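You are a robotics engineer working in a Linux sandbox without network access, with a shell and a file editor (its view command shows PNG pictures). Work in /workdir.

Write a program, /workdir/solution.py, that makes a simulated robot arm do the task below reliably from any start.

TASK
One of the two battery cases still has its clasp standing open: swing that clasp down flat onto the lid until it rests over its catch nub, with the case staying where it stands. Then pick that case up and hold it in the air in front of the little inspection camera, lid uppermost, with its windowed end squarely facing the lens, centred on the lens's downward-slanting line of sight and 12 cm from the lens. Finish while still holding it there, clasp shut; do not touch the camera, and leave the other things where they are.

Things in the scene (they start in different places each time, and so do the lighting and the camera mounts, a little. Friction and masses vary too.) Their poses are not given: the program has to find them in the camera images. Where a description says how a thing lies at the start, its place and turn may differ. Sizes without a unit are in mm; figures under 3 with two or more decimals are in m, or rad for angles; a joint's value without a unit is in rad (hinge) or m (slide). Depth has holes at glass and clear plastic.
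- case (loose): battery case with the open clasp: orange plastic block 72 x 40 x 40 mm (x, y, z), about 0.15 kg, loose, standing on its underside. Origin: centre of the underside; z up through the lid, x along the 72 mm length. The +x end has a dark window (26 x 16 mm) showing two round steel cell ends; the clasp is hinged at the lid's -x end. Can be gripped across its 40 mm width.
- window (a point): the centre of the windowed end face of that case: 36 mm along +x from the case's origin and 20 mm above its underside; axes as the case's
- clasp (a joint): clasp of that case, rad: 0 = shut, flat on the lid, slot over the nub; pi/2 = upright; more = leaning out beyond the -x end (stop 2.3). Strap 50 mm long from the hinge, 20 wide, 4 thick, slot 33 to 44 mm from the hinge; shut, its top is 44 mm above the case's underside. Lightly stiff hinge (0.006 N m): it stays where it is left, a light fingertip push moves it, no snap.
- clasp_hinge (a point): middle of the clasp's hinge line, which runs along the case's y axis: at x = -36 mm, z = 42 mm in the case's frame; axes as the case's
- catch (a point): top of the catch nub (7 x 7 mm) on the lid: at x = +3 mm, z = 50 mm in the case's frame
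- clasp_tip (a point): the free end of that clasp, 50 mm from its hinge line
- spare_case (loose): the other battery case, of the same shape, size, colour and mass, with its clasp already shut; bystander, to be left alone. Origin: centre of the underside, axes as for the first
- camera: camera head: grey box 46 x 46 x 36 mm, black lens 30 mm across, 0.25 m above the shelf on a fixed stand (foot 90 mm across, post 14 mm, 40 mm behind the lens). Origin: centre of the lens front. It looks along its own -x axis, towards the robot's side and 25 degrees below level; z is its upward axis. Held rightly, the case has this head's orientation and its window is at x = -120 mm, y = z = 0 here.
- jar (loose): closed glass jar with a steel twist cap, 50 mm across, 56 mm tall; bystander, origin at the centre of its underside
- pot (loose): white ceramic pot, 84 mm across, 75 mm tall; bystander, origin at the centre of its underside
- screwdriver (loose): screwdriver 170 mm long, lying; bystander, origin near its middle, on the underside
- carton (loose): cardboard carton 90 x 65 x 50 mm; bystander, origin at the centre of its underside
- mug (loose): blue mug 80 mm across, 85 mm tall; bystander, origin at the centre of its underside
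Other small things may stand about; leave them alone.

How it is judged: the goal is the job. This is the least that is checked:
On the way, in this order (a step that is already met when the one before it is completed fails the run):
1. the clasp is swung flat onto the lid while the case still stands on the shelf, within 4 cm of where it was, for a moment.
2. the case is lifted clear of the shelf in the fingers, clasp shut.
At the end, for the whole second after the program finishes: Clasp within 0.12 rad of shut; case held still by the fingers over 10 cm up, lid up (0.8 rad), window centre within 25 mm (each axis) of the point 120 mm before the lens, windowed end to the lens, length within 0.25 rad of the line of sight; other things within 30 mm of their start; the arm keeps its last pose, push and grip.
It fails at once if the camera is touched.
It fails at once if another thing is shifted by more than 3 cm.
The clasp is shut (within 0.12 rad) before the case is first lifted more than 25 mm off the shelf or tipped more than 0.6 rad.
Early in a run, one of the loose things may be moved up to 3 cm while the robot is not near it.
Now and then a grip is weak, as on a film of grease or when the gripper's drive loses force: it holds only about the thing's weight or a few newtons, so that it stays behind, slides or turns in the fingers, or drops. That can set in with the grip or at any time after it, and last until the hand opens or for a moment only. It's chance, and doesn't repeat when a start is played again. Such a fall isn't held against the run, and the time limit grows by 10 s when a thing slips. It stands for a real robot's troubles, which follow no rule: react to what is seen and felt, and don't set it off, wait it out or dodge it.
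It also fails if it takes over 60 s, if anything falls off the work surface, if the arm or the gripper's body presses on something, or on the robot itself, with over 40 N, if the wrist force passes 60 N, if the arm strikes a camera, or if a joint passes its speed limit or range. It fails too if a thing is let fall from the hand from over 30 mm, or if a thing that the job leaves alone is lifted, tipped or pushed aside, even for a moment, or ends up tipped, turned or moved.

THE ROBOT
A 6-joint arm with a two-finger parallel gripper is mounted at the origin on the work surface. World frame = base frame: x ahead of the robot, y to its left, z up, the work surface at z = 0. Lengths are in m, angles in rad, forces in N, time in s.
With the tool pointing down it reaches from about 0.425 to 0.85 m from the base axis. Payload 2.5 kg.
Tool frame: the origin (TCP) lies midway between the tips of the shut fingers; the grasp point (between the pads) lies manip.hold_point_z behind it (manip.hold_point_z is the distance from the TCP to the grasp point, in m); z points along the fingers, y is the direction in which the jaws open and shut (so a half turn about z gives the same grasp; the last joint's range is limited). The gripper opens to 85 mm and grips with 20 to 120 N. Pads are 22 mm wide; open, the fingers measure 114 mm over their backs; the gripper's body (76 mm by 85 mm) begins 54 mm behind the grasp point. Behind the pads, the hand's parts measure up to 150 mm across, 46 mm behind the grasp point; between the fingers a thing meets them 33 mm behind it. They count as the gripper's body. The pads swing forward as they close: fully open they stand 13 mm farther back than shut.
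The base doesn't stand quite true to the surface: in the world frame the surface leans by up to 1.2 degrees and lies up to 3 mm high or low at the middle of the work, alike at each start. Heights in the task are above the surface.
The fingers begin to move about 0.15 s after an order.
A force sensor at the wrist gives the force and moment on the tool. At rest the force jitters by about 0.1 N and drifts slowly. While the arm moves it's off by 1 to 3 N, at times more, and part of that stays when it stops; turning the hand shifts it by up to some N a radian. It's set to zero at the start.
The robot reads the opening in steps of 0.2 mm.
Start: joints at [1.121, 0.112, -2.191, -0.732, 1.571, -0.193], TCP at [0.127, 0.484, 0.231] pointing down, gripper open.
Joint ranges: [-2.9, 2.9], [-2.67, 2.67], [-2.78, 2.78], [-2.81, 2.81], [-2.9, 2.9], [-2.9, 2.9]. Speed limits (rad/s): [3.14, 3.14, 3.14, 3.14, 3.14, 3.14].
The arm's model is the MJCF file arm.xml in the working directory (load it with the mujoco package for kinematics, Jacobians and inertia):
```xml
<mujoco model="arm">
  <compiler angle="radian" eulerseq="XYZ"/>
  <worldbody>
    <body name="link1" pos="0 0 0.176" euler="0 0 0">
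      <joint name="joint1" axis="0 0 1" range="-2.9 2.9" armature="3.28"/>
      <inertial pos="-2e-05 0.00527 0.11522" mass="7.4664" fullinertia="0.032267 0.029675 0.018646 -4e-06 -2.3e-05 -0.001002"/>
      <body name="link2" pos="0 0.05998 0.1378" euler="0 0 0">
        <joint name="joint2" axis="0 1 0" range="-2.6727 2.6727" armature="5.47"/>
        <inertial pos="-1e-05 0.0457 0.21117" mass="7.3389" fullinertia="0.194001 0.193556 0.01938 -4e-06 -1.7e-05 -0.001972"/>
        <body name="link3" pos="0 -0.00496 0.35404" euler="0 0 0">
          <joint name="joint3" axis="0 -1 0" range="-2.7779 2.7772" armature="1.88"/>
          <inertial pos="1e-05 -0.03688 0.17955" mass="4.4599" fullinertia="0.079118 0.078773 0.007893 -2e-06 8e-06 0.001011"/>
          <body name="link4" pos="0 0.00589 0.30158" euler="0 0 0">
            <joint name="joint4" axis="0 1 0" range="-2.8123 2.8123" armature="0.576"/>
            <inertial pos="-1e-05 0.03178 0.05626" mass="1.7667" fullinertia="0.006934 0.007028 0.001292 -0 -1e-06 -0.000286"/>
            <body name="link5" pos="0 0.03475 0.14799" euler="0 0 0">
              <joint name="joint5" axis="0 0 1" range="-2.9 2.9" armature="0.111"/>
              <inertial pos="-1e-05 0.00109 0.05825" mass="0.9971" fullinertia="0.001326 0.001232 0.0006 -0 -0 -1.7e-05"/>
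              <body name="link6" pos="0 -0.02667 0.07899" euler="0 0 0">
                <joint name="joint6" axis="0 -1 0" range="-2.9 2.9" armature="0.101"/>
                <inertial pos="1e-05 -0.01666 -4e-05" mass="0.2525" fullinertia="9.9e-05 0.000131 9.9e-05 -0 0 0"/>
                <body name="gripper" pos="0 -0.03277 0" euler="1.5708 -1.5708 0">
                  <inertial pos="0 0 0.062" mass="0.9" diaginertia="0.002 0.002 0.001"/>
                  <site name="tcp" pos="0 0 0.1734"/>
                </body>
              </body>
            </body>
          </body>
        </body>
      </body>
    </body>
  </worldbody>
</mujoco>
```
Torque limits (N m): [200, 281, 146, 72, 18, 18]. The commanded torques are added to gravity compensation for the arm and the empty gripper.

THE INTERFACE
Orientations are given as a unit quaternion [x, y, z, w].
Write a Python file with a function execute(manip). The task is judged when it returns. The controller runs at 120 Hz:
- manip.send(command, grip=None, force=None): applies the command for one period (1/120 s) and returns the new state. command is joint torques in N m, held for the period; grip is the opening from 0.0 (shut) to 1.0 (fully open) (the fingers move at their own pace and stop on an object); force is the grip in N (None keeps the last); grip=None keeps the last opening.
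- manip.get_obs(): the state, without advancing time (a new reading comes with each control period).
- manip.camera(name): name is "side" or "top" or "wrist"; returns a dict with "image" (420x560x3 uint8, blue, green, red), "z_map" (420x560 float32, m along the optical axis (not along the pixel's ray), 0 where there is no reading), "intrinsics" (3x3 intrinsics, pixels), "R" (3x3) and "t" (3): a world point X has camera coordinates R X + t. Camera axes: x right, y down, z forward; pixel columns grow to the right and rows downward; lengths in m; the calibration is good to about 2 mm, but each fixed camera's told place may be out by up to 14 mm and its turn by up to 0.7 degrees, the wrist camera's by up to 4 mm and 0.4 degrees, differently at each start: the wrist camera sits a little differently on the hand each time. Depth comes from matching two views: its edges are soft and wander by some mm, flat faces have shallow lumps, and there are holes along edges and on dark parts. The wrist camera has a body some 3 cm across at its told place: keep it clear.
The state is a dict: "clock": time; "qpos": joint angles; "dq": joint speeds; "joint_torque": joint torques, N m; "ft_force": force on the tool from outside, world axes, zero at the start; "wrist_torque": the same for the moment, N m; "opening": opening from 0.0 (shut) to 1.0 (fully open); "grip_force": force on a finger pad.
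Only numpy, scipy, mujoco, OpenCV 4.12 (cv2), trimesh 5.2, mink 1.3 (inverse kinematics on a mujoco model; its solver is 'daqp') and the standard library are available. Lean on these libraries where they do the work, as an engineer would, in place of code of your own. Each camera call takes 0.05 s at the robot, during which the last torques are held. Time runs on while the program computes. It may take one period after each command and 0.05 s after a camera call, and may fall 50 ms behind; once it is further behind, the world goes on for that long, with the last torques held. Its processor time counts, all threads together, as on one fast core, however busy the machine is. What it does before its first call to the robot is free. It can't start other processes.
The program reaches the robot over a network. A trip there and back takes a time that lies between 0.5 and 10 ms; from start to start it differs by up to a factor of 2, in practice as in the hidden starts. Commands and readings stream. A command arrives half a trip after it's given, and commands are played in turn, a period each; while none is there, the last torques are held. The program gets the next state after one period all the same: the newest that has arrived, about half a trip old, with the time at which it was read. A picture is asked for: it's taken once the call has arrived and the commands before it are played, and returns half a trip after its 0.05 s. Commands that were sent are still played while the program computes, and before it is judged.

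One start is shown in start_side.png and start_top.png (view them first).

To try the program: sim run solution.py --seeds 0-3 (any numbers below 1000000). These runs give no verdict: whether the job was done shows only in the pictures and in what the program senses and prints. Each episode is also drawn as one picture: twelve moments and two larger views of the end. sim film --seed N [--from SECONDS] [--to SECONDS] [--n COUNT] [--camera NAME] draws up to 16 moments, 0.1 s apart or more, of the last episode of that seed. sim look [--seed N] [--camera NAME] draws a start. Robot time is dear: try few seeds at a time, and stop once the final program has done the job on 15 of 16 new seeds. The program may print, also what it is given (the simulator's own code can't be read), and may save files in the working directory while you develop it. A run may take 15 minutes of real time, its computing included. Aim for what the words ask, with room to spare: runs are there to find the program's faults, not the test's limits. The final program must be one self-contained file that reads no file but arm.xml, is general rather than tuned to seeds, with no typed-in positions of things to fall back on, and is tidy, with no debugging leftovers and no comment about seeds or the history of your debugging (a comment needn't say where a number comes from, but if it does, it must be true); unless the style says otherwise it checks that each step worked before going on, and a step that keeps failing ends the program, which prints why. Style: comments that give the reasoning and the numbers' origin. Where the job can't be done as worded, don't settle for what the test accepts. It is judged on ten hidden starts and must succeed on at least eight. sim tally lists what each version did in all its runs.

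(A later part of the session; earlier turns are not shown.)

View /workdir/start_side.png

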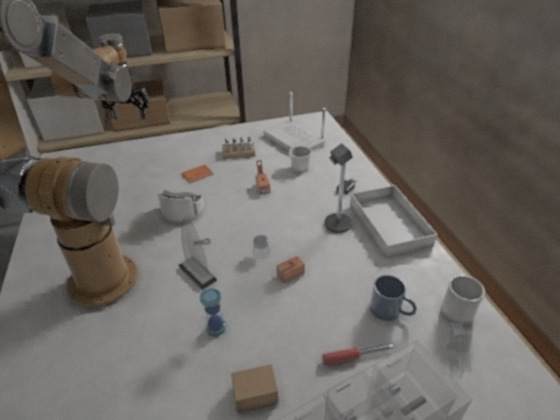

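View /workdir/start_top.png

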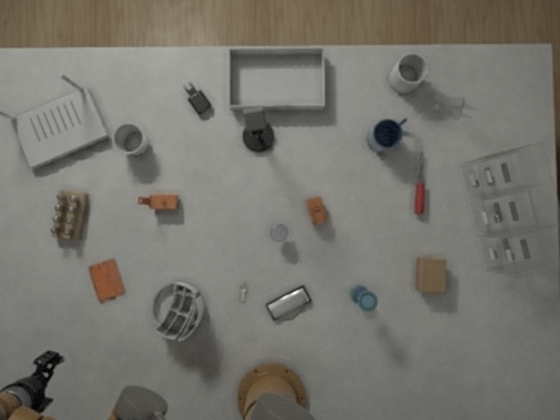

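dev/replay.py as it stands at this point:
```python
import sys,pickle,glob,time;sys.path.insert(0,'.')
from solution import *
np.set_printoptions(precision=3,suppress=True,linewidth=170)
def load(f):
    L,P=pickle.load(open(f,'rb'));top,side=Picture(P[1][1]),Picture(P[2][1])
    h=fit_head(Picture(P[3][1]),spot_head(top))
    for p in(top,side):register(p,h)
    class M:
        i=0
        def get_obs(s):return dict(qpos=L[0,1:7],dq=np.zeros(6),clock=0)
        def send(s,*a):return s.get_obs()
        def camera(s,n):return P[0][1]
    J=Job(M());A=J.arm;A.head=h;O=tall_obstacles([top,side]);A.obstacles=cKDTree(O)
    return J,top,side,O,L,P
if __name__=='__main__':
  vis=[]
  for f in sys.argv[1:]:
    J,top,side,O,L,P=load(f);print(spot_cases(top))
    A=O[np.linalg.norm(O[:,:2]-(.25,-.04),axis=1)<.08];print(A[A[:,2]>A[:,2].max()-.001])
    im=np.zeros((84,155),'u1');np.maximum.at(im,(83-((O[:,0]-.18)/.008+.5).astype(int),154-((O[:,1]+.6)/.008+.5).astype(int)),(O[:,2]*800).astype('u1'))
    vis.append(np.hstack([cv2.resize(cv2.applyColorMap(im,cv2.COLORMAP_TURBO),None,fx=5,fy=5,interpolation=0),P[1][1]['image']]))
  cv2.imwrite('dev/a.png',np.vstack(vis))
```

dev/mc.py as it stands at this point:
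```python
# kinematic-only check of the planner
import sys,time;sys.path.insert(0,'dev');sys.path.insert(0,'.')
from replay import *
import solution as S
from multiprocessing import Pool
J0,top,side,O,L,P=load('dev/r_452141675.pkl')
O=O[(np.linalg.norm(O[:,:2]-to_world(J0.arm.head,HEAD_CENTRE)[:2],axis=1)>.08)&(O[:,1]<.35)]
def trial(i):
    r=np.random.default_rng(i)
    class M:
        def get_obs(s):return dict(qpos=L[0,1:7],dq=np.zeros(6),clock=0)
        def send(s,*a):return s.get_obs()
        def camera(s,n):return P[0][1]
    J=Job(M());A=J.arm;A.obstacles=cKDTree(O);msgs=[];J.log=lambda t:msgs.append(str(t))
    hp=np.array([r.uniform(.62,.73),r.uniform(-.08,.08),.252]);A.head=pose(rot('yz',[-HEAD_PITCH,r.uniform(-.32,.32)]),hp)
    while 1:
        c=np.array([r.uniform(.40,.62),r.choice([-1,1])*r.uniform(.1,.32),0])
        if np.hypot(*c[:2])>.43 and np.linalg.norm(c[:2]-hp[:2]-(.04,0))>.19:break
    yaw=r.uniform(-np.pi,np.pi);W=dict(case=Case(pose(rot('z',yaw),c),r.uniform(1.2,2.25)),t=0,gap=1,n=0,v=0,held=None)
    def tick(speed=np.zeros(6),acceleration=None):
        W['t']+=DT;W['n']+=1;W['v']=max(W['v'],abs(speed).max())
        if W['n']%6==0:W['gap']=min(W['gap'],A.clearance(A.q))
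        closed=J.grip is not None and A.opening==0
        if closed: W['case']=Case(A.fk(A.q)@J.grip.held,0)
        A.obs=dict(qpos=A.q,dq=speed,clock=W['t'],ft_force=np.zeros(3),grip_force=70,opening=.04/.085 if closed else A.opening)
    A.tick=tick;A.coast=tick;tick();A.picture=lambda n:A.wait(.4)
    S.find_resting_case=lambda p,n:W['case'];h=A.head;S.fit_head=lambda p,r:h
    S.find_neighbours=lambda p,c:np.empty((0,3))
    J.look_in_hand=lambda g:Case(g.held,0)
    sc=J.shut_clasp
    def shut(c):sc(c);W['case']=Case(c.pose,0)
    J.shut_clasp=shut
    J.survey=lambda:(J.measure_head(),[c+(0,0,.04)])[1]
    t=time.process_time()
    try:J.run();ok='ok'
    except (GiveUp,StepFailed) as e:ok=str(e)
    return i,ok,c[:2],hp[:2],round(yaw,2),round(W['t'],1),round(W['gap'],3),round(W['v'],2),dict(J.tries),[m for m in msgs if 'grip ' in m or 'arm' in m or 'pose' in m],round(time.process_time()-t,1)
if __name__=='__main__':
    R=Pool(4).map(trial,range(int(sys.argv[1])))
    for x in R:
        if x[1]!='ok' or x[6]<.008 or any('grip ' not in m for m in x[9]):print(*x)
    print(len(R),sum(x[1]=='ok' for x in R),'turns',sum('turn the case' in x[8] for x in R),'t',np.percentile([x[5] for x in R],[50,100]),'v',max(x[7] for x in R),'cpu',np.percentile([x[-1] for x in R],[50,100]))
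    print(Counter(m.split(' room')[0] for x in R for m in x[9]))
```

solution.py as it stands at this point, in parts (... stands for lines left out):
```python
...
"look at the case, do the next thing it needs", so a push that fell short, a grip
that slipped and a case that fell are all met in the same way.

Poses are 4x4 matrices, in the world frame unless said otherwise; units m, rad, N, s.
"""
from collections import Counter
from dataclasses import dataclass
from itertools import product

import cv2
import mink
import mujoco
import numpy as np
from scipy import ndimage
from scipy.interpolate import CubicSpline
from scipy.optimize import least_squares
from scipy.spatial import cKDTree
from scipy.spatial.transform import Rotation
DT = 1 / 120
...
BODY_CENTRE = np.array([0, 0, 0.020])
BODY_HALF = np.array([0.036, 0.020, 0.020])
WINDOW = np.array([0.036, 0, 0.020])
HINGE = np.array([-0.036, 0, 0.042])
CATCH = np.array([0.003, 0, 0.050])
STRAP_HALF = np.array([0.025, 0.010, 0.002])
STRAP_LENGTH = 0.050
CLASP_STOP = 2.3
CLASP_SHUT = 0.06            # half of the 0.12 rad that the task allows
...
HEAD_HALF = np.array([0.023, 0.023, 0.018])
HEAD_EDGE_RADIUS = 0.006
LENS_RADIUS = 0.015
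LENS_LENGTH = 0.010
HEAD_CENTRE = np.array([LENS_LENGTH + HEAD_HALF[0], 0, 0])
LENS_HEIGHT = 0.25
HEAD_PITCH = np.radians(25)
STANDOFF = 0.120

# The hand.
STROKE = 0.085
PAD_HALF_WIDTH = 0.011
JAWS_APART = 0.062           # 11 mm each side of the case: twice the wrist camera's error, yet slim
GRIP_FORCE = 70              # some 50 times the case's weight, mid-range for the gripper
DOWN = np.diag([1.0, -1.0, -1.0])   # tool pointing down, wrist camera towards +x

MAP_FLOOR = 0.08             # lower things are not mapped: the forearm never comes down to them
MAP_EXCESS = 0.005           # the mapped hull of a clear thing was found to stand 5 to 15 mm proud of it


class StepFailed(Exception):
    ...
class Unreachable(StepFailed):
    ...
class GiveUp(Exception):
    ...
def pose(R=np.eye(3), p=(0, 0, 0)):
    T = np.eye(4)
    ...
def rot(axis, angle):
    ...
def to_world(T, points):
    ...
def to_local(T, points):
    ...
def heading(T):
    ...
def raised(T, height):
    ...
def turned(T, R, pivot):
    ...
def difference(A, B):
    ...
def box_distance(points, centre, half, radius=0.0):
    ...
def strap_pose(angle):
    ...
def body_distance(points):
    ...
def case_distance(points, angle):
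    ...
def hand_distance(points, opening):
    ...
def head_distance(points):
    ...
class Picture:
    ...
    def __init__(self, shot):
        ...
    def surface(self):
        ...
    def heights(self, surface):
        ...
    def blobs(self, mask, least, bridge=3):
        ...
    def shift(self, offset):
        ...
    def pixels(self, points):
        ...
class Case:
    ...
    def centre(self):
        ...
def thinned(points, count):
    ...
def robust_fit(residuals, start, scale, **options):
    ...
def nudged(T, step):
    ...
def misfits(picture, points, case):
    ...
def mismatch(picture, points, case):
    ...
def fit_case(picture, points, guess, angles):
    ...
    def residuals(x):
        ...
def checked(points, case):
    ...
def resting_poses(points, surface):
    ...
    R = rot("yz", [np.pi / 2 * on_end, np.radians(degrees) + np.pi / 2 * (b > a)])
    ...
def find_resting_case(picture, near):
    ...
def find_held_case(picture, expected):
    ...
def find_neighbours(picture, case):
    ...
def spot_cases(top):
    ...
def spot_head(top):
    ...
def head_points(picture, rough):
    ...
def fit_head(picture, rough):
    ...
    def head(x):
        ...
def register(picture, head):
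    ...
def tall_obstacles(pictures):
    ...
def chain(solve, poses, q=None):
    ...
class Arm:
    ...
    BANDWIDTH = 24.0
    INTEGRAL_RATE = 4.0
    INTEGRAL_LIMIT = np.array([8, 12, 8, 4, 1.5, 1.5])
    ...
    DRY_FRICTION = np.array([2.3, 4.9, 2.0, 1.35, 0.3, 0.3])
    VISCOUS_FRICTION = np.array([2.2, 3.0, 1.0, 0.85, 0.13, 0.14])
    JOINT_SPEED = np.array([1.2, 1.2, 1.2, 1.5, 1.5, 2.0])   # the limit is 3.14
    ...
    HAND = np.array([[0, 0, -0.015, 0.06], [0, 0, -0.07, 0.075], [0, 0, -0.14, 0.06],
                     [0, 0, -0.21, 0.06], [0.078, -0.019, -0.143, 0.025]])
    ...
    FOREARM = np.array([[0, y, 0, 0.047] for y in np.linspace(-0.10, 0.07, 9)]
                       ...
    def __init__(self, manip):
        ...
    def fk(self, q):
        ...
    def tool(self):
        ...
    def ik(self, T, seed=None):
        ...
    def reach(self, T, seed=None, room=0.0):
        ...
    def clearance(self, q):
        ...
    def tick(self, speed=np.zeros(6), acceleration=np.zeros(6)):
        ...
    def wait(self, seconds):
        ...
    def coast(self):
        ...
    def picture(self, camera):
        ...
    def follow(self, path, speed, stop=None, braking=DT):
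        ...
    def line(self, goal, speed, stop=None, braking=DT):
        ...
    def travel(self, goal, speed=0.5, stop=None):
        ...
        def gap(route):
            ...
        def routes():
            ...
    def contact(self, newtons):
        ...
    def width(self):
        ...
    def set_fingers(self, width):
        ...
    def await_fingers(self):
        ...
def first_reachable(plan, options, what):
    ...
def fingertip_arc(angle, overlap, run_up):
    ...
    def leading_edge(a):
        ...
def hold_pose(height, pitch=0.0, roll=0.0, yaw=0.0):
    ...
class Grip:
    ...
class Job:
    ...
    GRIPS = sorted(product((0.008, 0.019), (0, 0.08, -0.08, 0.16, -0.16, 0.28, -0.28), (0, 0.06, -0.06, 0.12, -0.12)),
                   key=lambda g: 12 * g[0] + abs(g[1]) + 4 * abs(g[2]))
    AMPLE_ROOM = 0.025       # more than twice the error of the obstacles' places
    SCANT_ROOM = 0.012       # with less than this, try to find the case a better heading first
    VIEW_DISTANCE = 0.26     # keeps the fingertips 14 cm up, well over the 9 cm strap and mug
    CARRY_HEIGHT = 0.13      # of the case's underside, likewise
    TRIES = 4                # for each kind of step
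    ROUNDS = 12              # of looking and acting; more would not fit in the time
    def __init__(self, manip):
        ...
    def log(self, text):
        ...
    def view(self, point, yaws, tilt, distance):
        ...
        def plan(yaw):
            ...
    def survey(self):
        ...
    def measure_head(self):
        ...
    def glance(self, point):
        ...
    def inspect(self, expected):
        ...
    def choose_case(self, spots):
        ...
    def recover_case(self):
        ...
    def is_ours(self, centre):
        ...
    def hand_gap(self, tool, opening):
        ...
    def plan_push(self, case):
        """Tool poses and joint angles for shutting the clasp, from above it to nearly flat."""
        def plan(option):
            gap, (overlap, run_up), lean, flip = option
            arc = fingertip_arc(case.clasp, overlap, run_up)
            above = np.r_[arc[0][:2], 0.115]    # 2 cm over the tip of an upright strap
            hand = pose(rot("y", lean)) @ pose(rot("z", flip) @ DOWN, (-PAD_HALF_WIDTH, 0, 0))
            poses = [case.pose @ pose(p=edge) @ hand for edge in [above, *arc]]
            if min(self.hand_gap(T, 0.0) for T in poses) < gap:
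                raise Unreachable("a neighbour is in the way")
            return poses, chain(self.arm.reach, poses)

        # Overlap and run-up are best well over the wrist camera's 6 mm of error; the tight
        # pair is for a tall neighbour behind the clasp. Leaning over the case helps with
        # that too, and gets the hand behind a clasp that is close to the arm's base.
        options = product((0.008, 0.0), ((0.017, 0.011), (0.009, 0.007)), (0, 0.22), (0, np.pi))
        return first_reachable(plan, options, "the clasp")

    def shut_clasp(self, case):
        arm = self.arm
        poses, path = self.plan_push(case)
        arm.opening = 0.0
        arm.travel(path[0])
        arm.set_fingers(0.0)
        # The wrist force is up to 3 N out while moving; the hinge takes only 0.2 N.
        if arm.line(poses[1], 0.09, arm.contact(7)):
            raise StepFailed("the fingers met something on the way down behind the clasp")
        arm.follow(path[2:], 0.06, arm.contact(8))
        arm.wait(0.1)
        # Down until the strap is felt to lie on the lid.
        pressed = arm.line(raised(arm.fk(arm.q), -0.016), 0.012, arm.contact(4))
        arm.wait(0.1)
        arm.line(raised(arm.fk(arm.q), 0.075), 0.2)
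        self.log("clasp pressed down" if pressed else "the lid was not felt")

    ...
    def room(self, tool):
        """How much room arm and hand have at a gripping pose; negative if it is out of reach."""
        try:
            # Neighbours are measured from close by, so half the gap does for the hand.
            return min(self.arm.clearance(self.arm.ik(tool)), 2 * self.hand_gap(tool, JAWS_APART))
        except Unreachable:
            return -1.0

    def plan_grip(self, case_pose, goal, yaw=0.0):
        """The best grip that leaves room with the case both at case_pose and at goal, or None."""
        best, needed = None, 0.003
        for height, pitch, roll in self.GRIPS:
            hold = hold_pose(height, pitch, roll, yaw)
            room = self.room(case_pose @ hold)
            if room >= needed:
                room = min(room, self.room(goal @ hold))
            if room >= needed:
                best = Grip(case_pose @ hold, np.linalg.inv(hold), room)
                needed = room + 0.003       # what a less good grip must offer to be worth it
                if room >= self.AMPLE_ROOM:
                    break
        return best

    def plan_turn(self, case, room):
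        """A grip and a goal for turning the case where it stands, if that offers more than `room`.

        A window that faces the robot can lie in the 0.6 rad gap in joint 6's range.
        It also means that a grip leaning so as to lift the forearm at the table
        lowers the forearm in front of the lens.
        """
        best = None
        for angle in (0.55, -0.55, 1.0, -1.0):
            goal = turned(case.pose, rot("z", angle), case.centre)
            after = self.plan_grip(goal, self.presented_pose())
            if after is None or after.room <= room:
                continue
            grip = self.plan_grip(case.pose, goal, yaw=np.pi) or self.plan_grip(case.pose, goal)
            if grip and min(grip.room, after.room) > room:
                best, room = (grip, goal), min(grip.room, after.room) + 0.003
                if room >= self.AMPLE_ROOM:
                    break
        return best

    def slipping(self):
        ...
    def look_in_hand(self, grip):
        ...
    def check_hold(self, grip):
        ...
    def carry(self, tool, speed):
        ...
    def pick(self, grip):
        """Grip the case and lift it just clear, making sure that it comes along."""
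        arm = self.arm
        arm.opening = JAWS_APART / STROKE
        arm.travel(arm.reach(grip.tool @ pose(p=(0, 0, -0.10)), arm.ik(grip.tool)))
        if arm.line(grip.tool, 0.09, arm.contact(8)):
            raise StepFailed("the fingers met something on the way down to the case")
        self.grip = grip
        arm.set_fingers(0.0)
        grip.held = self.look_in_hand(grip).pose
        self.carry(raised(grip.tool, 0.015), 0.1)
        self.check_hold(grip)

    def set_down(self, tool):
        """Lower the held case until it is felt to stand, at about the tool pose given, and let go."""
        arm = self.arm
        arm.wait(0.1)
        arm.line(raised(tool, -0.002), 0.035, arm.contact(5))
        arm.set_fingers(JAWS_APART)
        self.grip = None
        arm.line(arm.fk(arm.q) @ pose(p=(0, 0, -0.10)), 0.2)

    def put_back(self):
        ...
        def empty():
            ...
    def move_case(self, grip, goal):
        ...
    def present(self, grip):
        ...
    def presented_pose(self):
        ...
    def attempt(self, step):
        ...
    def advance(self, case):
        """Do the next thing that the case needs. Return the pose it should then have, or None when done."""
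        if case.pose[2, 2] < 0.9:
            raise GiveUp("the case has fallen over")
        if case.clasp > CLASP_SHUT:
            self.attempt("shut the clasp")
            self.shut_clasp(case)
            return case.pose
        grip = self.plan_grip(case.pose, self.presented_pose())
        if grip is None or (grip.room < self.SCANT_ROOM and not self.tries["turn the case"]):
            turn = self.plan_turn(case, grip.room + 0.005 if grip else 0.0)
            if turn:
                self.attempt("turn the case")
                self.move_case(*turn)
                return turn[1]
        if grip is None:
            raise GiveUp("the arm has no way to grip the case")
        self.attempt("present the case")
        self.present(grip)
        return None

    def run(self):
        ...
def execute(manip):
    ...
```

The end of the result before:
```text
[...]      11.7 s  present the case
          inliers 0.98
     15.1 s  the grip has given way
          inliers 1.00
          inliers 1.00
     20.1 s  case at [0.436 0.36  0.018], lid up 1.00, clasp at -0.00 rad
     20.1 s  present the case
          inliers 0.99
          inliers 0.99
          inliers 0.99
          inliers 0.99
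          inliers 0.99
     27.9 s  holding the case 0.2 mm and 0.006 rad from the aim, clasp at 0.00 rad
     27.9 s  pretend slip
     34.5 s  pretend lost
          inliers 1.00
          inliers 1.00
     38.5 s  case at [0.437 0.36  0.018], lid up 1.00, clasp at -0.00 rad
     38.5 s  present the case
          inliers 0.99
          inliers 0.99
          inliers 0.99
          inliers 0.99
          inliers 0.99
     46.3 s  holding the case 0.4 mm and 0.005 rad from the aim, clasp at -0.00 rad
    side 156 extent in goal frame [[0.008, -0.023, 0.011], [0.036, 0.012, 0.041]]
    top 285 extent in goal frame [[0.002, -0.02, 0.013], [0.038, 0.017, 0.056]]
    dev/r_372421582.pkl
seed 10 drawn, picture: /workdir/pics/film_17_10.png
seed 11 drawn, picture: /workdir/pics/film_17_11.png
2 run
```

```bash
cd /workdir; cat > dev/s10.py <<'E'
import sys;sys.path.insert(0,'dev')
from replay import *
J,top,side,O,L,P=load('dev/r_300180465.pkl');A=J.arm
print(spot_cases(top),heading(A.head))
for n,c,l in P[4:7]:print(l[0],l[1:7],A.fk(l[1:7])[:3,3],A.clearance(l[1:7]))
p=Picture(P[5][1]);C=find_resting_case(p,np.array([.547,-.08,.02]));J.neighbours=N=find_neighbours(p,C);print(heading(C.pose))
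for (ov,ru),lean,flip in product(((0.017, 0.011), (0.009, 0.007)), (0, 0.22), (0, np.pi)):
    arc=fingertip_arc(C.clasp,ov,ru);hand = pose(rot("y", lean)) @ pose(rot("z", flip) @ DOWN, (-PAD_HALF_WIDTH, 0, 0))
    poses=[C.pose @ pose(p=e) @ hand for e in [np.r_[arc[0][:2], 0.115],*arc]]
    try:q=chain(A.ik,poses);print(ov,lean,flip,min(J.hand_gap(T,0) for T in poses),np.array([A.clearance(x) for x in q]),q[0][5])
    except Unreachable as e:print(ov,lean,flip,e)
C.clasp=0;g=J.plan_grip(C.pose,J.presented_pose());print(g and g.room, J.plan_turn(C,0))
cv2.imwrite('dev/a.png',np.hstack([P[1][1]['image'],P[4][1]['image'],P[5][1]['image']]))
E
python dev/s10.py
```

View /workdir/dev/a.png

```text
[array([ 0.541, -0.055,  0.036]), array([0.455, 0.183, 0.038])] -0.2119364709749281
6.375 [-0.306  0.396 -2.086 -0.911  1.571 -0.299] [ 0.552 -0.074  0.169] 0.028004240987933415
10.2333 [-0.272  0.518 -2.118 -1.065  1.571 -2.731] [ 0.554 -0.055  0.125] 0.044323340212569146
12.35 [-0.279  0.432 -2.111 -0.972  1.571 -2.736] [ 0.551 -0.058  0.153] 0.039217592750317096
2.4497531195410156
0.017 0 0 0.09947778917884154 [0.056 0.056 0.055 0.056 0.056 0.057 0.057 0.058 0.058 0.053 0.047] -2.819643333546952
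0.017 0 3.141592653589793 0.09947778917884154 [0.056 0.056 0.055 0.056 0.056 0.057 0.057 0.058 0.058 0.053 0.047] 0.32194998633130334
0.017 0.22 0 0.08510414157914294 [ 0.055  0.04   0.031  0.025  0.018  0.012  0.007  0.001 -0.004 -0.009 -0.013] -2.7975199424532327
0.017 0.22 3.141592653589793 0.08510414157914294 [ 0.055  0.04   0.031  0.025  0.018  0.012  0.007  0.001 -0.004 -0.009 -0.013] 0.34407359489275713
0.009 0 0 0.09947778917884154 [0.055 0.057 0.057 0.057 0.058 0.058 0.058 0.058 0.058 0.053 0.047] -2.8175536064794944
0.009 0 3.141592653589793 0.09947778917884154 [0.055 0.057 0.057 0.057 0.058 0.058 0.058 0.058 0.058 0.053 0.047] 0.32403971698593503
0.009 0.22 0 0.08510414157914294 [ 0.055  0.04   0.035  0.029  0.023  0.016  0.008  0.002 -0.004 -0.009 -0.013] -2.795121842018325
0.009 0.22 3.141592653589793 0.08510414157914294 [ 0.055  0.04   0.035  0.029  0.023  0.016  0.008  0.002 -0.004 -0.009 -0.013] 0.34647170172935926
0.03120964404070256 (Grip(tool=array([[ 0.763, -0.638, -0.105,  0.545],
       [-0.63 , -0.77 ,  0.101, -0.079],
       [-0.145, -0.011, -0.989,  0.008],
       [ 0.   ,  0.   ,  0.   ,  1.   ]]), held=array([[-0.987,  0.   , -0.159,  0.004],
       [ 0.   ,  1.   ,  0.   ,  0.   ],
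       [ 0.159, -0.   , -0.987,  0.008],
       [ 0.   ,  0.   ,  0.   ,  1.   ]]), room=np.float64(0.03463338875170732)), array([[-0.323, -0.946, -0.015,  0.547],
       [ 0.946, -0.323,  0.01 , -0.08 ],
       [-0.014, -0.011,  1.   ,  0.   ],
       [ 0.   ,  0.   ,  0.   ,  1.   ]]))
```

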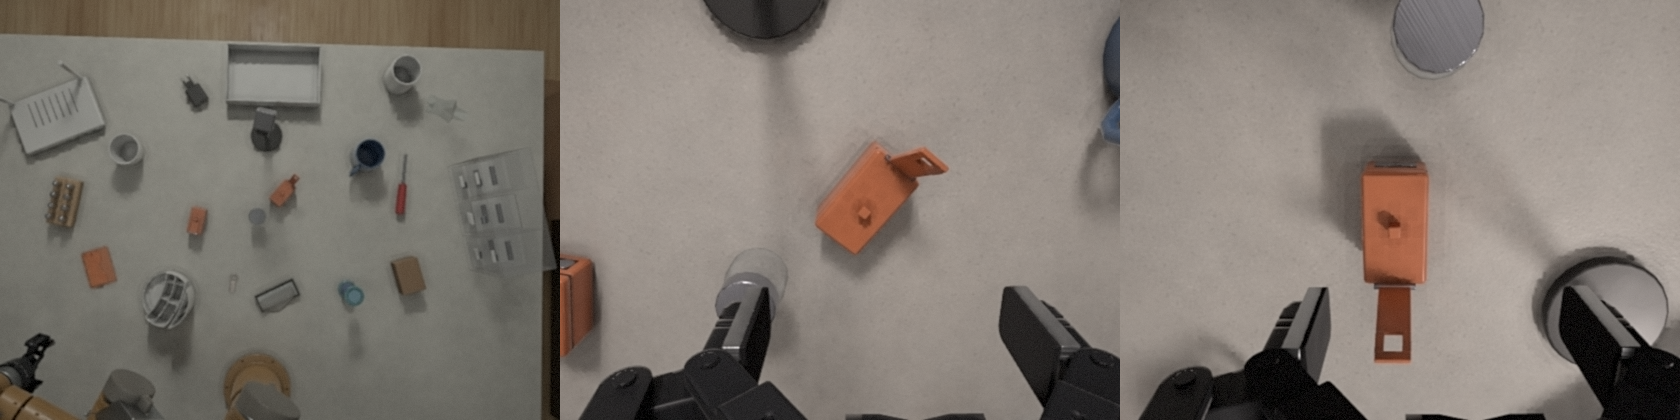

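```bash
cd /workdir; python - <<'E'
s=open('solution.py').read()
def rep(a,b):
    global s
    assert s.count(a)==1,(s.count(a),a)
    s=s.replace(a,b)
a=s.index("    def plan_grip");b=s.index("    def plan_turn")
s=s[:a]+'''    def plan_grip(self, stations, yaw=0.0):
        """The best grip that leaves room at all the case poses in stations (from the pick on), or None."""
        best, needed = None, 0.003
        for height, pitch, roll in self.GRIPS:
            hold = hold_pose(height, pitch, roll, yaw)
            room = np.inf
            for station in stations:
                room = min(room, self.room(station @ hold))
                if room < needed:
                    break
            else:
                best = Grip(stations[0] @ hold, np.linalg.inv(hold), room)
                needed = room + 0.003       # what a less good grip must offer to be worth it
                if room >= self.AMPLE_ROOM:
                    break
        return best

    def plan_presenting(self, case_pose):
        return self.plan_grip([case_pose, raised(case_pose, self.CARRY_HEIGHT), self.presented_pose()])

'''+s[b:]
rep("after = self.plan_grip(goal, self.presented_pose())","after = self.plan_presenting(goal)")
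rep("            grip = self.plan_grip(case.pose, goal, yaw=np.pi) or self.plan_grip(case.pose, goal)\n","""            stations = [case.pose, goal, raised(case.pose, APPROACH), raised(goal, APPROACH)]
            grip = self.plan_grip(stations, yaw=np.pi) or self.plan_grip(stations)
""")
rep("grip = self.plan_grip(case.pose, self.presented_pose())","grip = self.plan_presenting(case.pose)")
s=s.replace("pose(p=(0, 0, -0.10))","pose(p=(0, 0, -APPROACH))")
rep("GRIP_FORCE = 70 ","APPROACH = 0.10              # straight run to and from a grip; it starts above a mug's rim\nGRIP_FORCE = 70 ")
rep("(0.55, -0.55, 1.0, -1.0)","(0.55, -0.55, 1.0, -1.0, 1.5, -1.5)")
rep('''            above = np.r_[arc[0][:2], 0.115]    # 2 cm over the tip of an upright strap
''','''            # Come and go 2 cm over the tip of an upright strap.
            edges = [np.r_[arc[0][:2], 0.115], *arc, np.r_[arc[-1][:2], 0.115]]
''')
rep("for edge in [above, *arc]]","for edge in edges]")
rep("return poses, chain(self.arm.reach, poses)","return poses, chain(partial(self.arm.reach, room=2 * gap), poses)")
rep("from itertools","from functools import partial\nfrom itertools")
rep("product((0.008, 0.0),","product((0.008, 0.001),")
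rep("from above it to nearly flat.","from above it, to nearly flat, and up again.")
rep("arm.follow(path[2:], ","arm.follow(path[2:-1], ")
rep("arm.line(raised(arm.fk(arm.q), 0.075), 0.2)","arm.line(poses[-1], 0.2)")
open('solution.py','w').write(s)
m=open('dev/mc.py').read()
m=m.replace("r.uniform(-.08,.08),.252","r.uniform(-.12,.12),.252").replace("r.uniform(.62,.73)","r.uniform(.61,.73)").replace("r.uniform(.1,.32)","r.uniform(.04,.37)").replace(">.19:break",">.15:break").replace("(O[:,1]<.35)","((O[:,1]<.35)|(O[:,0]>.3))")
m=m.replace("W['gap']=min(W['gap'],A.clearance(A.q))","W['gap']=min(W['gap'],B.clearance(A.q))").replace("    while 1:","    B=Arm(M());B.head=A.head\n    while 1:").replace("x[6]<.008","x[6]<.01")
open('dev/mc.py','w').write(m)
E
OMP_NUM_THREADS=1 python dev/mc.py 500 | cut -c1-260
```

```text
20 4 tries to shut the clasp have failed [ 0.515 -0.064] [ 0.644 -0.009] -2.52 21.7 0.025 2.0 {'shut the clasp': 5} ['the arm cannot reach to the clasp', 'the arm cannot reach to the clasp', 'the arm cannot reach to the clasp', 'the arm cannot reach to the cla
25 ok [ 0.481 -0.104] [ 0.629 -0.12 ] 3.08 24.6 0.002 2.0 {'shut the clasp': 1, 'present the case': 1} [] 0.9
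139 ok [0.569 0.116] [0.66  0.019] 2.33 20.2 0.003 2.0 {'shut the clasp': 1, 'present the case': 1} [] 0.5
226 ok [0.583 0.075] [0.691 0.048] -0.26 22.3 0.004 2.0 {'shut the clasp': 1, 'present the case': 1} [] 2.1
244 ok [ 0.494 -0.088] [ 0.621 -0.013] 1.13 19.7 0.001 2.0 {'shut the clasp': 1, 'present the case': 1} [] 0.6
353 4 tries to shut the clasp have failed [ 0.563 -0.073] [ 0.705 -0.107] -3.07 22.1 0.031 2.0 {'shut the clasp': 5} ['the arm cannot reach to the clasp', 'the arm cannot reach to the clasp', 'the arm cannot reach to the clasp', 'the arm cannot reach to the cl
357 4 tries to present the case have failed [ 0.464 -0.102] [ 0.644 -0.054] -2.21 58.9 0.033 2.0 {'shut the clasp': 1, 'present the case': 5} ['there is no clear way for the arm', 'there is no clear way for the arm', 'there is no clear way for the arm', 'there
407 ok [ 0.509 -0.135] [ 0.629 -0.058] 0.94 19.8 -0.001 2.0 {'shut the clasp': 1, 'present the case': 1} [] 0.5
463 4 tries to shut the clasp have failed [ 0.61  -0.129] [ 0.719 -0.05 ] -2.7 21.8 0.043 2.0 {'shut the clasp': 5} ['the arm cannot reach to the clasp', 'the arm cannot reach to the clasp', 'the arm cannot reach to the clasp', 'the arm cannot reach to the cla
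473 4 tries to present the case have failed [0.458 0.097] [ 0.702 -0.02 ] -2.28 26.3 0.046 2.0 {'shut the clasp': 1, 'present the case': 5} ['a pose would run the arm into something', 'a pose would run the arm into something', 'a pose would run the arm into so
483 ok [ 0.507 -0.065] [ 0.623 -0.044] 2.57 42.1 -0.01 2.0 {'shut the clasp': 1, 'turn the case': 1, 'present the case': 1} [] 3.7
488 4 tries to shut the clasp have failed [ 0.508 -0.042] [ 0.612 -0.116] 2.83 22.9 0.018 2.0 {'shut the clasp': 5} ['the arm cannot reach to the clasp', 'the arm cannot reach to the clasp', 'the arm cannot reach to the clasp', 'the arm cannot reach to the cla
500 494 turns 41 t [19.2 58.9] v 2.0 cpu [0.5 3.7]
Counter({'the arm cannot reach to the clasp': 16, 'there is no clear way for the arm': 4, 'a pose would run the arm into something': 4})
```

```bash
cd /workdir; python - <<'E'
s=open('solution.py').read()
def rep(a,b):
    global s
    assert s.count(a)==1,(s.count(a),a)
    s=s.replace(a,b)
rep('''            room = np.inf
            for station in stations:
                room = min(room, self.room(station @ hold))
''','''            tools = [station @ hold for station in stations]
            room = np.inf
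            for tool in (*tools, tools[0] @ pose(p=(0, 0, -APPROACH))):
                room = min(room, self.room(tool))
''')
rep("Grip(stations[0] @ hold,","Grip(tools[0],")
rep("        return self.plan_grip([case_pose, raised(case_pose, self.CARRY_HEIGHT), self.presented_pose()])",
"        lifted = [raised(case_pose, share * self.CARRY_HEIGHT) for share in (0.6, 1)]\n        return self.plan_grip([case_pose, self.presented_pose(), *lifted])")
rep("stations = [case.pose, goal, raised(case.pose, APPROACH), raised(goal, APPROACH)]","stations = [case.pose, goal, raised(goal, APPROACH)]")
rep("(0, 0.22), (0, np.pi))","(0, 0.11, 0.22), (0, np.pi))")
rep("Leaning over the case helps with\n        # that too, and gets the hand behind a clasp that is close to the arm's base.","Leaning over the case helps with\n        # that too, and with a clasp that is close to the arm's base or the camera's stand.")
open('solution.py','w').write(s)
E
OMP_NUM_THREADS=1 python dev/mc.py 500 | cut -c1-200; python -m pyflakes solution.py; awk 'length>120' solution.py; sed -n '1,/^def chain/p' solution.py
```

```text
20 4 tries to shut the clasp have failed [ 0.515 -0.064] [ 0.644 -0.009] -2.52 21.7 0.025 2.0 {'shut the clasp': 5} ['the arm cannot reach to the clasp', 'the arm cannot reach to the clasp', 'the arm 
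25 ok [ 0.481 -0.104] [ 0.629 -0.12 ] 3.08 24.6 0.002 2.0 {'shut the clasp': 1, 'present the case': 1} [] 0.7
139 ok [0.569 0.116] [0.66  0.019] 2.33 20.2 0.003 2.0 {'shut the clasp': 1, 'present the case': 1} [] 0.6
353 ok [ 0.563 -0.073] [ 0.705 -0.107] -3.07 22.4 0.003 2.0 {'shut the clasp': 1, 'present the case': 1} [] 0.7
357 4 tries to present the case have failed [ 0.464 -0.102] [ 0.644 -0.054] -2.21 58.9 0.033 2.0 {'shut the clasp': 1, 'present the case': 5} ['there is no clear way for the arm', 'there is no clear w
463 4 tries to shut the clasp have failed [ 0.61  -0.129] [ 0.719 -0.05 ] -2.7 21.8 0.043 2.0 {'shut the clasp': 5} ['the arm cannot reach to the clasp', 'the arm cannot reach to the clasp', 'the arm 
483 ok [ 0.507 -0.065] [ 0.623 -0.044] 2.57 42.2 0.004 2.0 {'shut the clasp': 1, 'turn the case': 1, 'present the case': 1} [] 2.2
488 4 tries to shut the clasp have failed [ 0.508 -0.042] [ 0.612 -0.116] 2.83 22.9 0.018 2.0 {'shut the clasp': 5} ['the arm cannot reach to the clasp', 'the arm cannot reach to the clasp', 'the arm 
500 496 turns 41 t [19.15 58.9 ] v 2.0 cpu [0.4 2.5]
Counter({'the arm cannot reach to the clasp': 12, 'there is no clear way for the arm': 4})
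        self.log(f"holding the case {1000 * shift:.1f} mm and {turn:.3f} rad from the aim, clasp at {seen.clasp:.2f} rad")
"""Shut the open battery case's clasp, then hold the case before the inspection camera.

The fixed top camera only says roughly where things are (its told pose may be
2 to 3 cm out at the table). Whatever the hand acts on is measured with the wrist
camera, by fitting the known shapes to its depth picture. The job is a loop of
"look at the case, do the next thing it needs", so a push that fell short, a grip
that slipped and a case that fell are all met in the same way.

Poses are 4x4 matrices, in the world frame unless said otherwise; units m, rad, N, s.
"""
from collections import Counter
from dataclasses import dataclass
from functools import partial
from itertools import product

import cv2
import mink
import mujoco
import numpy as np
from scipy import ndimage
from scipy.interpolate import CubicSpline
from scipy.optimize import least_squares
from scipy.spatial import cKDTree
from scipy.spatial.transform import Rotation

DT = 1 / 120

# The case, in its own frame (from the task's description).
BODY_CENTRE = np.array([0, 0, 0.020])
BODY_HALF = np.array([0.036, 0.020, 0.020])
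WINDOW = np.array([0.036, 0, 0.020])
HINGE = np.array([-0.036, 0, 0.042])
CATCH = np.array([0.003, 0, 0.050])
STRAP_HALF = np.array([0.025, 0.010, 0.002])
STRAP_LENGTH = 0.050
CLASP_STOP = 2.3
CLASP_SHUT = 0.06            # half of the 0.12 rad that the task allows

# The inspection camera's head, in its own frame (from the task's description,
# except the barrel's length and the edge radius, which were fitted to depth pictures).
HEAD_HALF = np.array([0.023, 0.023, 0.018])
HEAD_EDGE_RADIUS = 0.006
LENS_RADIUS = 0.015
LENS_LENGTH = 0.010
HEAD_CENTRE = np.array([LENS_LENGTH + HEAD_HALF[0], 0, 0])
LENS_HEIGHT = 0.25
HEAD_PITCH = np.radians(25)
STANDOFF = 0.120

# The hand.
STROKE = 0.085
PAD_HALF_WIDTH = 0.011
JAWS_APART = 0.062           # 11 mm each side of the case: twice the wrist camera's error, yet slim
APPROACH = 0.10              # straight run to and from a grip; it starts above a mug's rim
GRIP_FORCE = 70              # some 50 times the case's weight, mid-range for the gripper
DOWN = np.diag([1.0, -1.0, -1.0])   # tool pointing down, wrist camera towards +x

MAP_FLOOR = 0.08             # lower things are not mapped: the forearm never comes down to them
MAP_EXCESS = 0.005           # the mapped hull of a clear thing was found to stand 5 to 15 mm proud of it


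class StepFailed(Exception):
    """A step did not work; the case is looked at afresh and the job goes on from there."""


class Unreachable(StepFailed):
    """A pose or path is out of the arm's range or too near the inspection camera."""


class GiveUp(Exception):
    """The job cannot go on."""


# ---------------------------------------------------------------- geometry

def pose(R=np.eye(3), p=(0, 0, 0)):
    T = np.eye(4)
    T[:3, :3], T[:3, 3] = R, p
    return T


def rot(axis, angle):
    return Rotation.from_euler(axis, angle).as_matrix()


def to_world(T, points):
    return points @ T[:3, :3].T + T[:3, 3]


def to_local(T, points):
    return (points - T[:3, 3]) @ T[:3, :3]


def heading(T):
    return np.arctan2(T[1, 0], T[0, 0])


def raised(T, height):
    return pose(p=(0, 0, height)) @ T


def turned(T, R, pivot):
    """T after the rotation R about the point pivot, both given in T's parent frame."""
    return pose(R, pivot - R @ pivot) @ T


def difference(A, B):
    """How far two case poses are apart: distance at the window, and angle."""
    return (np.linalg.norm(to_world(A, WINDOW) - to_world(B, WINDOW)),
            Rotation.from_matrix(A[:3, :3].T @ B[:3, :3]).magnitude())


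def box_distance(points, centre, half, radius=0.0):
    """Signed distance to an axis-aligned box with rounded edges."""
    d = np.abs(points - centre) - (np.asarray(half) - radius)
    return np.linalg.norm(np.maximum(d, 0), axis=1) + np.minimum(d.max(axis=1), 0) - radius


def strap_pose(angle):
    """The strap in the case's frame: origin on the hinge, x towards the tip."""
    c, s = np.cos(angle), np.sin(angle)
    return pose([[c, 0, -s], [0, 1, 0], [s, 0, c]], HINGE)


def body_distance(points):
    return box_distance(points, BODY_CENTRE, BODY_HALF, 0.003)


def case_distance(points, angle):
    nub = box_distance(points, CATCH - (0, 0, 0.010), (0.0035, 0.0035, 0.010))
    strap = box_distance(to_local(strap_pose(angle), points), (STRAP_HALF[0], 0, 0), STRAP_HALF)
    return np.minimum(body_distance(points), np.minimum(nub, strap))


def hand_distance(points, opening):
    """Distance to the hand, in the tool's frame: fingers, linkage and body, as three boxes.

    From the task's figures for the open hand: the fingers' backs are 14.5 mm outside
    the jaws' gap, the linkage 32.5 mm, and the body begins 73 mm behind the TCP.
    The pads are taken as 40 mm long and the linkage as 40 mm thick.
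    """
    boxes = [(PAD_HALF_WIDTH, opening / 2 + 0.0145, 0.0), (0.020, opening / 2 + 0.0325, 0.040), (0.038, 0.075, 0.073)]
    return np.min([box_distance(points, (0, 0, -begin - 0.1), (x, y, 0.1)) for x, y, begin in boxes], axis=0)


def head_distance(points):
    # A cylinder is a box in (axial, radial) coordinates.
    axial_radial = np.c_[points[:, 0], np.hypot(points[:, 1], points[:, 2])]
    barrel = box_distance(axial_radial, (LENS_LENGTH, 0), (LENS_LENGTH, LENS_RADIUS))
    return np.minimum(barrel, box_distance(points, HEAD_CENTRE, HEAD_HALF, HEAD_EDGE_RADIUS))


# ---------------------------------------------------------------- perception

class Picture:
    """One camera picture, with a world point for each pixel."""

    def __init__(self, shot):
        self.depth, self.K = shot["z_map"], shot["intrinsics"]
        self.pose = np.linalg.inv(pose(shot["R"], shot["t"]))
        v, u = np.indices(self.depth.shape, dtype=np.float32)
        rays = np.dstack([(u - self.K[0, 2]) / self.K[0, 0], (v - self.K[1, 2]) / self.K[1, 1], np.ones_like(u)])
        self.points = cv2.transform((rays * self.depth[..., None]).astype(np.float32), self.pose[:3])
        self.valid = self.depth > 0
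        # The cases measure hue 7 to 12 and saturation 115 to 160 on OpenCV's scales;
        # the table and the hand are nearly grey, the screwdriver redder and the carton yellower.
        hsv = cv2.cvtColor(shot["image"], cv2.COLOR_BGR2HSV)
        self.orange = cv2.inRange(hsv, (4, 80, 35), (14, 255, 255)) > 0

    def surface(self):
        """A frame on the work surface with z along its normal, from a trimmed plane fit."""
        p = self.points[::6, ::6][self.valid[::6, ::6]].astype(float)
        A = np.c_[p[:, :2], np.ones(len(p))]
        plane = np.zeros(3)
        for band in (0.04, 0.015, 0.007, 0.004):
            near = np.abs(p[:, 2] - A @ plane) < band
            if near.sum() < 200:
                raise StepFailed("the work surface is not in view")
            plane = np.linalg.lstsq(A[near], p[near, 2], rcond=None)[0]
        return pose(rot("xy", [plane[1], -plane[0]]), (0, 0, plane[2]))

    def heights(self, surface):
        return (self.points - surface[:3, 3].astype(np.float32)) @ surface[:3, 2].astype(np.float32)

    def blobs(self, mask, least, bridge=3):
        """The points of each patch of mask that has at least `least` pixels."""
        mask = mask & self.valid
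        joined = cv2.dilate(mask.astype(np.uint8), np.ones((bridge, bridge), np.uint8))
        labels = cv2.connectedComponents(joined)[1][mask]
        points = self.points[mask].astype(float)
        return [points[labels == i] for i in np.flatnonzero(np.bincount(labels) >= least)]

    def shift(self, offset):
        """Correct the camera's told place by offset."""
        self.pose[:3, 3] += offset
        self.points += offset.astype(np.float32)

    def pixels(self, points):
        """Rows and columns (clipped to the picture) and depths of world points."""
        p = to_local(self.pose, points) @ self.K.T
        u, v = np.round(p[:, :2] / p[:, 2:]).astype(int).T
        return np.clip(v, 0, self.depth.shape[0] - 1), np.clip(u, 0, self.depth.shape[1] - 1), p[:, 2]


@dataclass
class Case:
    pose: np.ndarray
    clasp: float

    @property
    def centre(self):
        return to_world(self.pose, BODY_CENTRE)


def thinned(points, count):
    return points[np.linspace(0, len(points) - 1, min(count, len(points))).astype(int)]


def robust_fit(residuals, start, scale, **options):
    """Least squares that ignores the stray points on soft depth edges (noise is about 0.5 mm)."""
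    return least_squares(residuals, start, x_scale=scale, loss="cauchy", f_scale=0.0012,
                         ftol=1e-3, max_nfev=25, **options)


def nudged(T, step):
    """The case pose T moved by step[:3] and turned by step[3:6] about the body's centre."""
    return T @ pose(p=step[:3]) @ turned(np.eye(4), Rotation.from_rotvec(step[3:6]).as_matrix(), BODY_CENTRE)


def misfits(picture, points, case):
    """Each point's distance from the case's shape, and how deep the shape hides it from the camera.

    Without the second, the thin strap's hidden face would fit as well as its seen one.
    """
    rays = picture.pose[:3, 3] - points
    in_front = points + 0.002 * rays / np.linalg.norm(rays, axis=1, keepdims=True)
    on, before = case_distance(to_local(case.pose, np.vstack([points, in_front])), case.clasp).reshape(2, -1)
    return np.r_[on, np.minimum(before, 0)]


def mismatch(picture, points, case):
    """How badly a candidate pose and clasp angle explain the picture (0 is perfect)."""
    cost = np.sum(np.minimum(np.abs(misfits(picture, points, case)) / 0.003, 1) ** 2) / len(points)
    # Strap and nub cannot be where the camera looks straight through.
    strap = np.array([(x, y, 0.002) for x in (0.010, 0.020, 0.030, 0.047) for y in (-0.005, 0.005)])
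    probes = np.vstack([to_world(strap_pose(case.clasp), strap), [CATCH - (0, 0, 0.002)] * 4])
    v, u, depth = picture.pixels(to_world(case.pose, probes))
    cost += 0.1 * np.mean(picture.depth[v, u] > depth + 0.003)
    # If an end faces the camera, only the windowed one is not orange in the middle.
    facing = to_local(case.pose, picture.pose[:3, 3]) - BODY_CENTRE
    if abs(facing[0]) > 0.6 * np.linalg.norm(facing):
        v, u, _ = picture.pixels(to_world(case.pose, WINDOW[None] * (np.sign(facing[0]), 1, 1)))
        cost += 0.1 * (picture.orange[v, u][0] == (facing[0] > 0))
    return cost


def fit_case(picture, points, guess, angles):
    """Fit pose and clasp angle to points, from the pose `guess` and the best of `angles`."""
    angle = min(angles, key=lambda a: mismatch(picture, points, Case(guess, a)))

    def residuals(x):
        # The weak pull towards the guess settles directions that a partial view leaves free.
        pull = x[:6] * [0.3, 0.3, 0.3, 0.01, 0.01, 0.01]
        return np.r_[misfits(picture, points, Case(nudged(guess, x), x[6])), pull]

    x = robust_fit(residuals, np.r_[np.zeros(6), angle], [1, 1, 1, 30, 30, 30, 30]).x
    return Case(nudged(guess, x), x[6])


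def checked(points, case):
    # On a true fit nine points in ten or more lie within 2 mm of the shape.
    if np.mean(np.abs(case_distance(to_local(case.pose, points), case.clasp)) < 0.002) < 0.75:
        raise StepFailed("what is seen does not have the case's shape")
    return case


def resting_poses(points, surface):
    """The eight poses in which the case's block fills the outline of the points."""
    local = to_local(surface, points)
    # Seen from above, the uppermost face is the level with the most points.
    counts, edges = np.histogram(local[:, 2], np.arange(0.030, 0.090, 0.004))
    top = edges[counts.argmax()] + 0.002
    face = local[np.abs(local[:, 2] - top) < 0.007, :2]
    if len(face) < 50:
        raise StepFailed("the orange thing is too low to be a case")
    centre, (a, b), degrees = cv2.minAreaRect(face.astype(np.float32))
    on_end = top > 0.062
    R = rot("yz", [np.pi / 2 * on_end, np.radians(degrees) + np.pi / 2 * (b > a)])
    for roll in np.arange(4) * np.pi / 2:
        for flip in (0, np.pi):
            turn = R @ rot("xz", [roll, flip])
            height = BODY_HALF[0 if on_end else 2]
            if turn[2, 2] < -0.5:
                # Lid down it rests on nub and hinge: 6 mm lower, 39 mm apart, so 0.15 rad askew.
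                turn, height = turn @ rot("y", 0.15), height + 0.009
            yield surface @ pose(turn, (*centre, height)) @ pose(p=-BODY_CENTRE)


def find_resting_case(picture, near):
    """The case that rests nearest the point `near`, whichever way up it is."""
    surface = picture.surface()
    # The bridge joins the strap to the body across the steel hinge pin.
    blobs = picture.blobs(picture.orange & (picture.heights(surface) > 0.012), 800, bridge=7)
    gaps = [np.linalg.norm(np.median(b, axis=0)[:2] - near[:2]) for b in blobs]
    # 8 cm covers the top camera's error plus a 3 cm shift of the case.
    if not blobs or min(gaps) > 0.08:
        raise StepFailed("the case is not where it was expected")
    points = thinned(blobs[np.argmin(gaps)], 1000)
    sample = thinned(points, 250)
    fits = [fit_case(picture, sample, T, np.linspace(0, CLASP_STOP, 17)) for T in resting_poses(points, surface)]
    best = min(fits, key=lambda case: mismatch(picture, points, case))
    return checked(points, fit_case(picture, points, best.pose, best.clasp + np.linspace(-0.2, 0.2, 11)))


def find_held_case(picture, expected):
    """The case between the fingers, which should be near the pose `expected`."""
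    points = picture.points[picture.orange & picture.valid].astype(float)
    points = points[np.linalg.norm(points - to_world(expected, BODY_CENTRE), axis=1) < 0.06]
    # A held case fills many thousands of pixels.
    if len(points) < 1500:
        raise StepFailed("the case is not seen in the fingers")
    points = thinned(points, 500)
    return checked(points, fit_case(picture, points, expected, [0.0, 0.1, 0.2, 0.4]))


def find_neighbours(picture, case):
    """Points on the other things close round the case."""
    # Where depth jumps, pixels hang in mid-air between the near and the far surface.
    steady = cv2.morphologyEx(picture.depth, cv2.MORPH_GRADIENT, np.ones((3, 3), np.uint8)) < 0.008
    heights = picture.heights(picture.surface())
    # Above 11 cm there are only the fingers.
    standing = steady & picture.valid & (heights > 0.008) & (heights < 0.11)
    points = np.vstack([np.empty((0, 3)), *picture.blobs(standing, 30)])
    points = points[np.linalg.norm(points - case.centre, axis=1) < 0.16]
    return thinned(points[case_distance(to_local(case.pose, points), case.clasp) > 0.012], 1500)


def spot_cases(top):
    """Rough centres of the case-sized orange things, likeliest to have an open clasp first."""
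    surface = top.surface()
    heights = top.heights(surface)
    found = []
    for blob in top.blobs(top.orange & (heights > 0.022) & (heights < 0.11), 60):
        local = to_local(surface, blob)
        width, length = sorted(cv2.minAreaRect(local[:, :2].astype(np.float32))[1])
        # 40 mm wide, unlike the 65 mm carton; with the clasp leaning out, up to 106 mm long.
        # The arm's own base is orange-brown too.
        if 0.025 < width < 0.060 and length < 0.125 and np.hypot(*blob[0, :2]) > 0.25:
            # An open strap makes a case longer, taller, or both.
            found.append((length + np.percentile(local[:, 2], 98), np.median(blob, axis=0)))
    return [centre for _, centre in sorted(found, key=lambda f: -f[0])]


def spot_head(top):
    """Rough pose of the camera's head: a small thing that ends about 0.29 m up."""
    surface = top.surface()
    for blob in sorted(top.blobs(top.heights(surface) > LENS_HEIGHT - 0.02, 100), key=len, reverse=True):
        local = to_local(surface, blob)
        size = max(cv2.minAreaRect(local[:, :2].astype(np.float32))[1])
        roof = np.median(blob, axis=0)
        # The arm shows at this height too, but larger, higher or close to its base.
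        if size < 0.11 and np.percentile(local[:, 2], 90) < LENS_HEIGHT + 0.07 and roof[0] > 0.35:
            R = rot("yz", [-HEAD_PITCH, np.arctan2(roof[1], roof[0])])
            return pose(R, roof - R @ (HEAD_CENTRE + (0, 0, HEAD_HALF[2])))
    raise GiveUp("the inspection camera is not in the top picture")


def head_points(picture, rough):
    """The points that the picture shows of the head, whose pose is known to some 3 cm."""
    points = picture.points[picture.valid].astype(float)
    points = points[np.linalg.norm(points - to_world(rough, HEAD_CENTRE), axis=1) < 0.08]
    if len(points) < 100:
        raise StepFailed("the inspection camera is not where it was expected")
    # The head reaches 5 to 6 cm down from its highest edge; below that is the post.
    return thinned(points[points[:, 2] > np.percentile(points[:, 2], 99) - 0.05], 700)


def fit_head(picture, rough):
    """The head's pose. It stands upright on the surface, so only place and yaw are free."""
    points = head_points(picture, rough)
    upright = picture.surface()[:3, :3]

    def head(x):
        return pose(upright @ rot("yz", [-HEAD_PITCH, x[3]]), x[:3]) @ pose(p=-HEAD_CENTRE)

    start = np.median(points, axis=0) - rough[:3, 2] * HEAD_HALF[2]
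    yaw = heading(rough)
    fit = min((robust_fit(lambda x: head_distance(to_local(head(x), points)), np.r_[start, yaw + turn],
                          [1, 1, 1, 30]) for turn in (-0.4, 0, 0.4)), key=lambda f: f.cost)
    if np.mean(np.abs(fit.fun) < 0.002) < 0.8:
        raise StepFailed("what is seen does not have the inspection camera's shape")
    return head(fit.x)


def register(picture, head):
    """Shift a fixed camera's picture so that it shows the head where the wrist camera found it."""
    points = head_points(picture, head)
    towards = picture.pose[:3, 3] - to_world(head, HEAD_CENTRE)
    # The middle of the seen surface is about 15 mm from the head's centre, on the camera's side.
    start = to_world(head, HEAD_CENTRE) + 0.015 * towards / np.linalg.norm(towards) - points.mean(axis=0)
    # Far cameras have about 2 mm of depth noise.
    picture.shift(least_squares(lambda x: head_distance(to_local(head, points + x)), start,
                                loss="soft_l1", f_scale=0.002, max_nfev=15).x)


def tall_obstacles(pictures):
    """Grid points 8 to 30 cm up, ahead of the arm, that no picture shows to be free.

    Clear things give no depth, so a hole in the depth counts as possibly solid:
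    where the holes of two cameras cross, something see-through stands.
    """
    grid = np.moveaxis(np.mgrid[0.18:0.85:0.008, -0.6:0.6:0.008, MAP_FLOOR:0.30:0.005], 0, -1)
    solid = np.ones(grid.shape[:3], bool)
    for picture in pictures:
        # Holes a pixel or two wide are only noise, or lie along edges.
        depth = cv2.morphologyEx(picture.depth, cv2.MORPH_CLOSE, np.ones((3, 3), np.uint8))
        v, u, distance = picture.pixels(grid[solid])
        solid[solid] = depth[v, u] < distance + 0.005
    # Real things stand on the table; what floats is a chance crossing of holes and shadows.
    labels = ndimage.label(solid)[0]
    return grid[solid & np.isin(labels, labels[..., 0])]


# ---------------------------------------------------------------- the arm

def chain(solve, poses, q=None):
```

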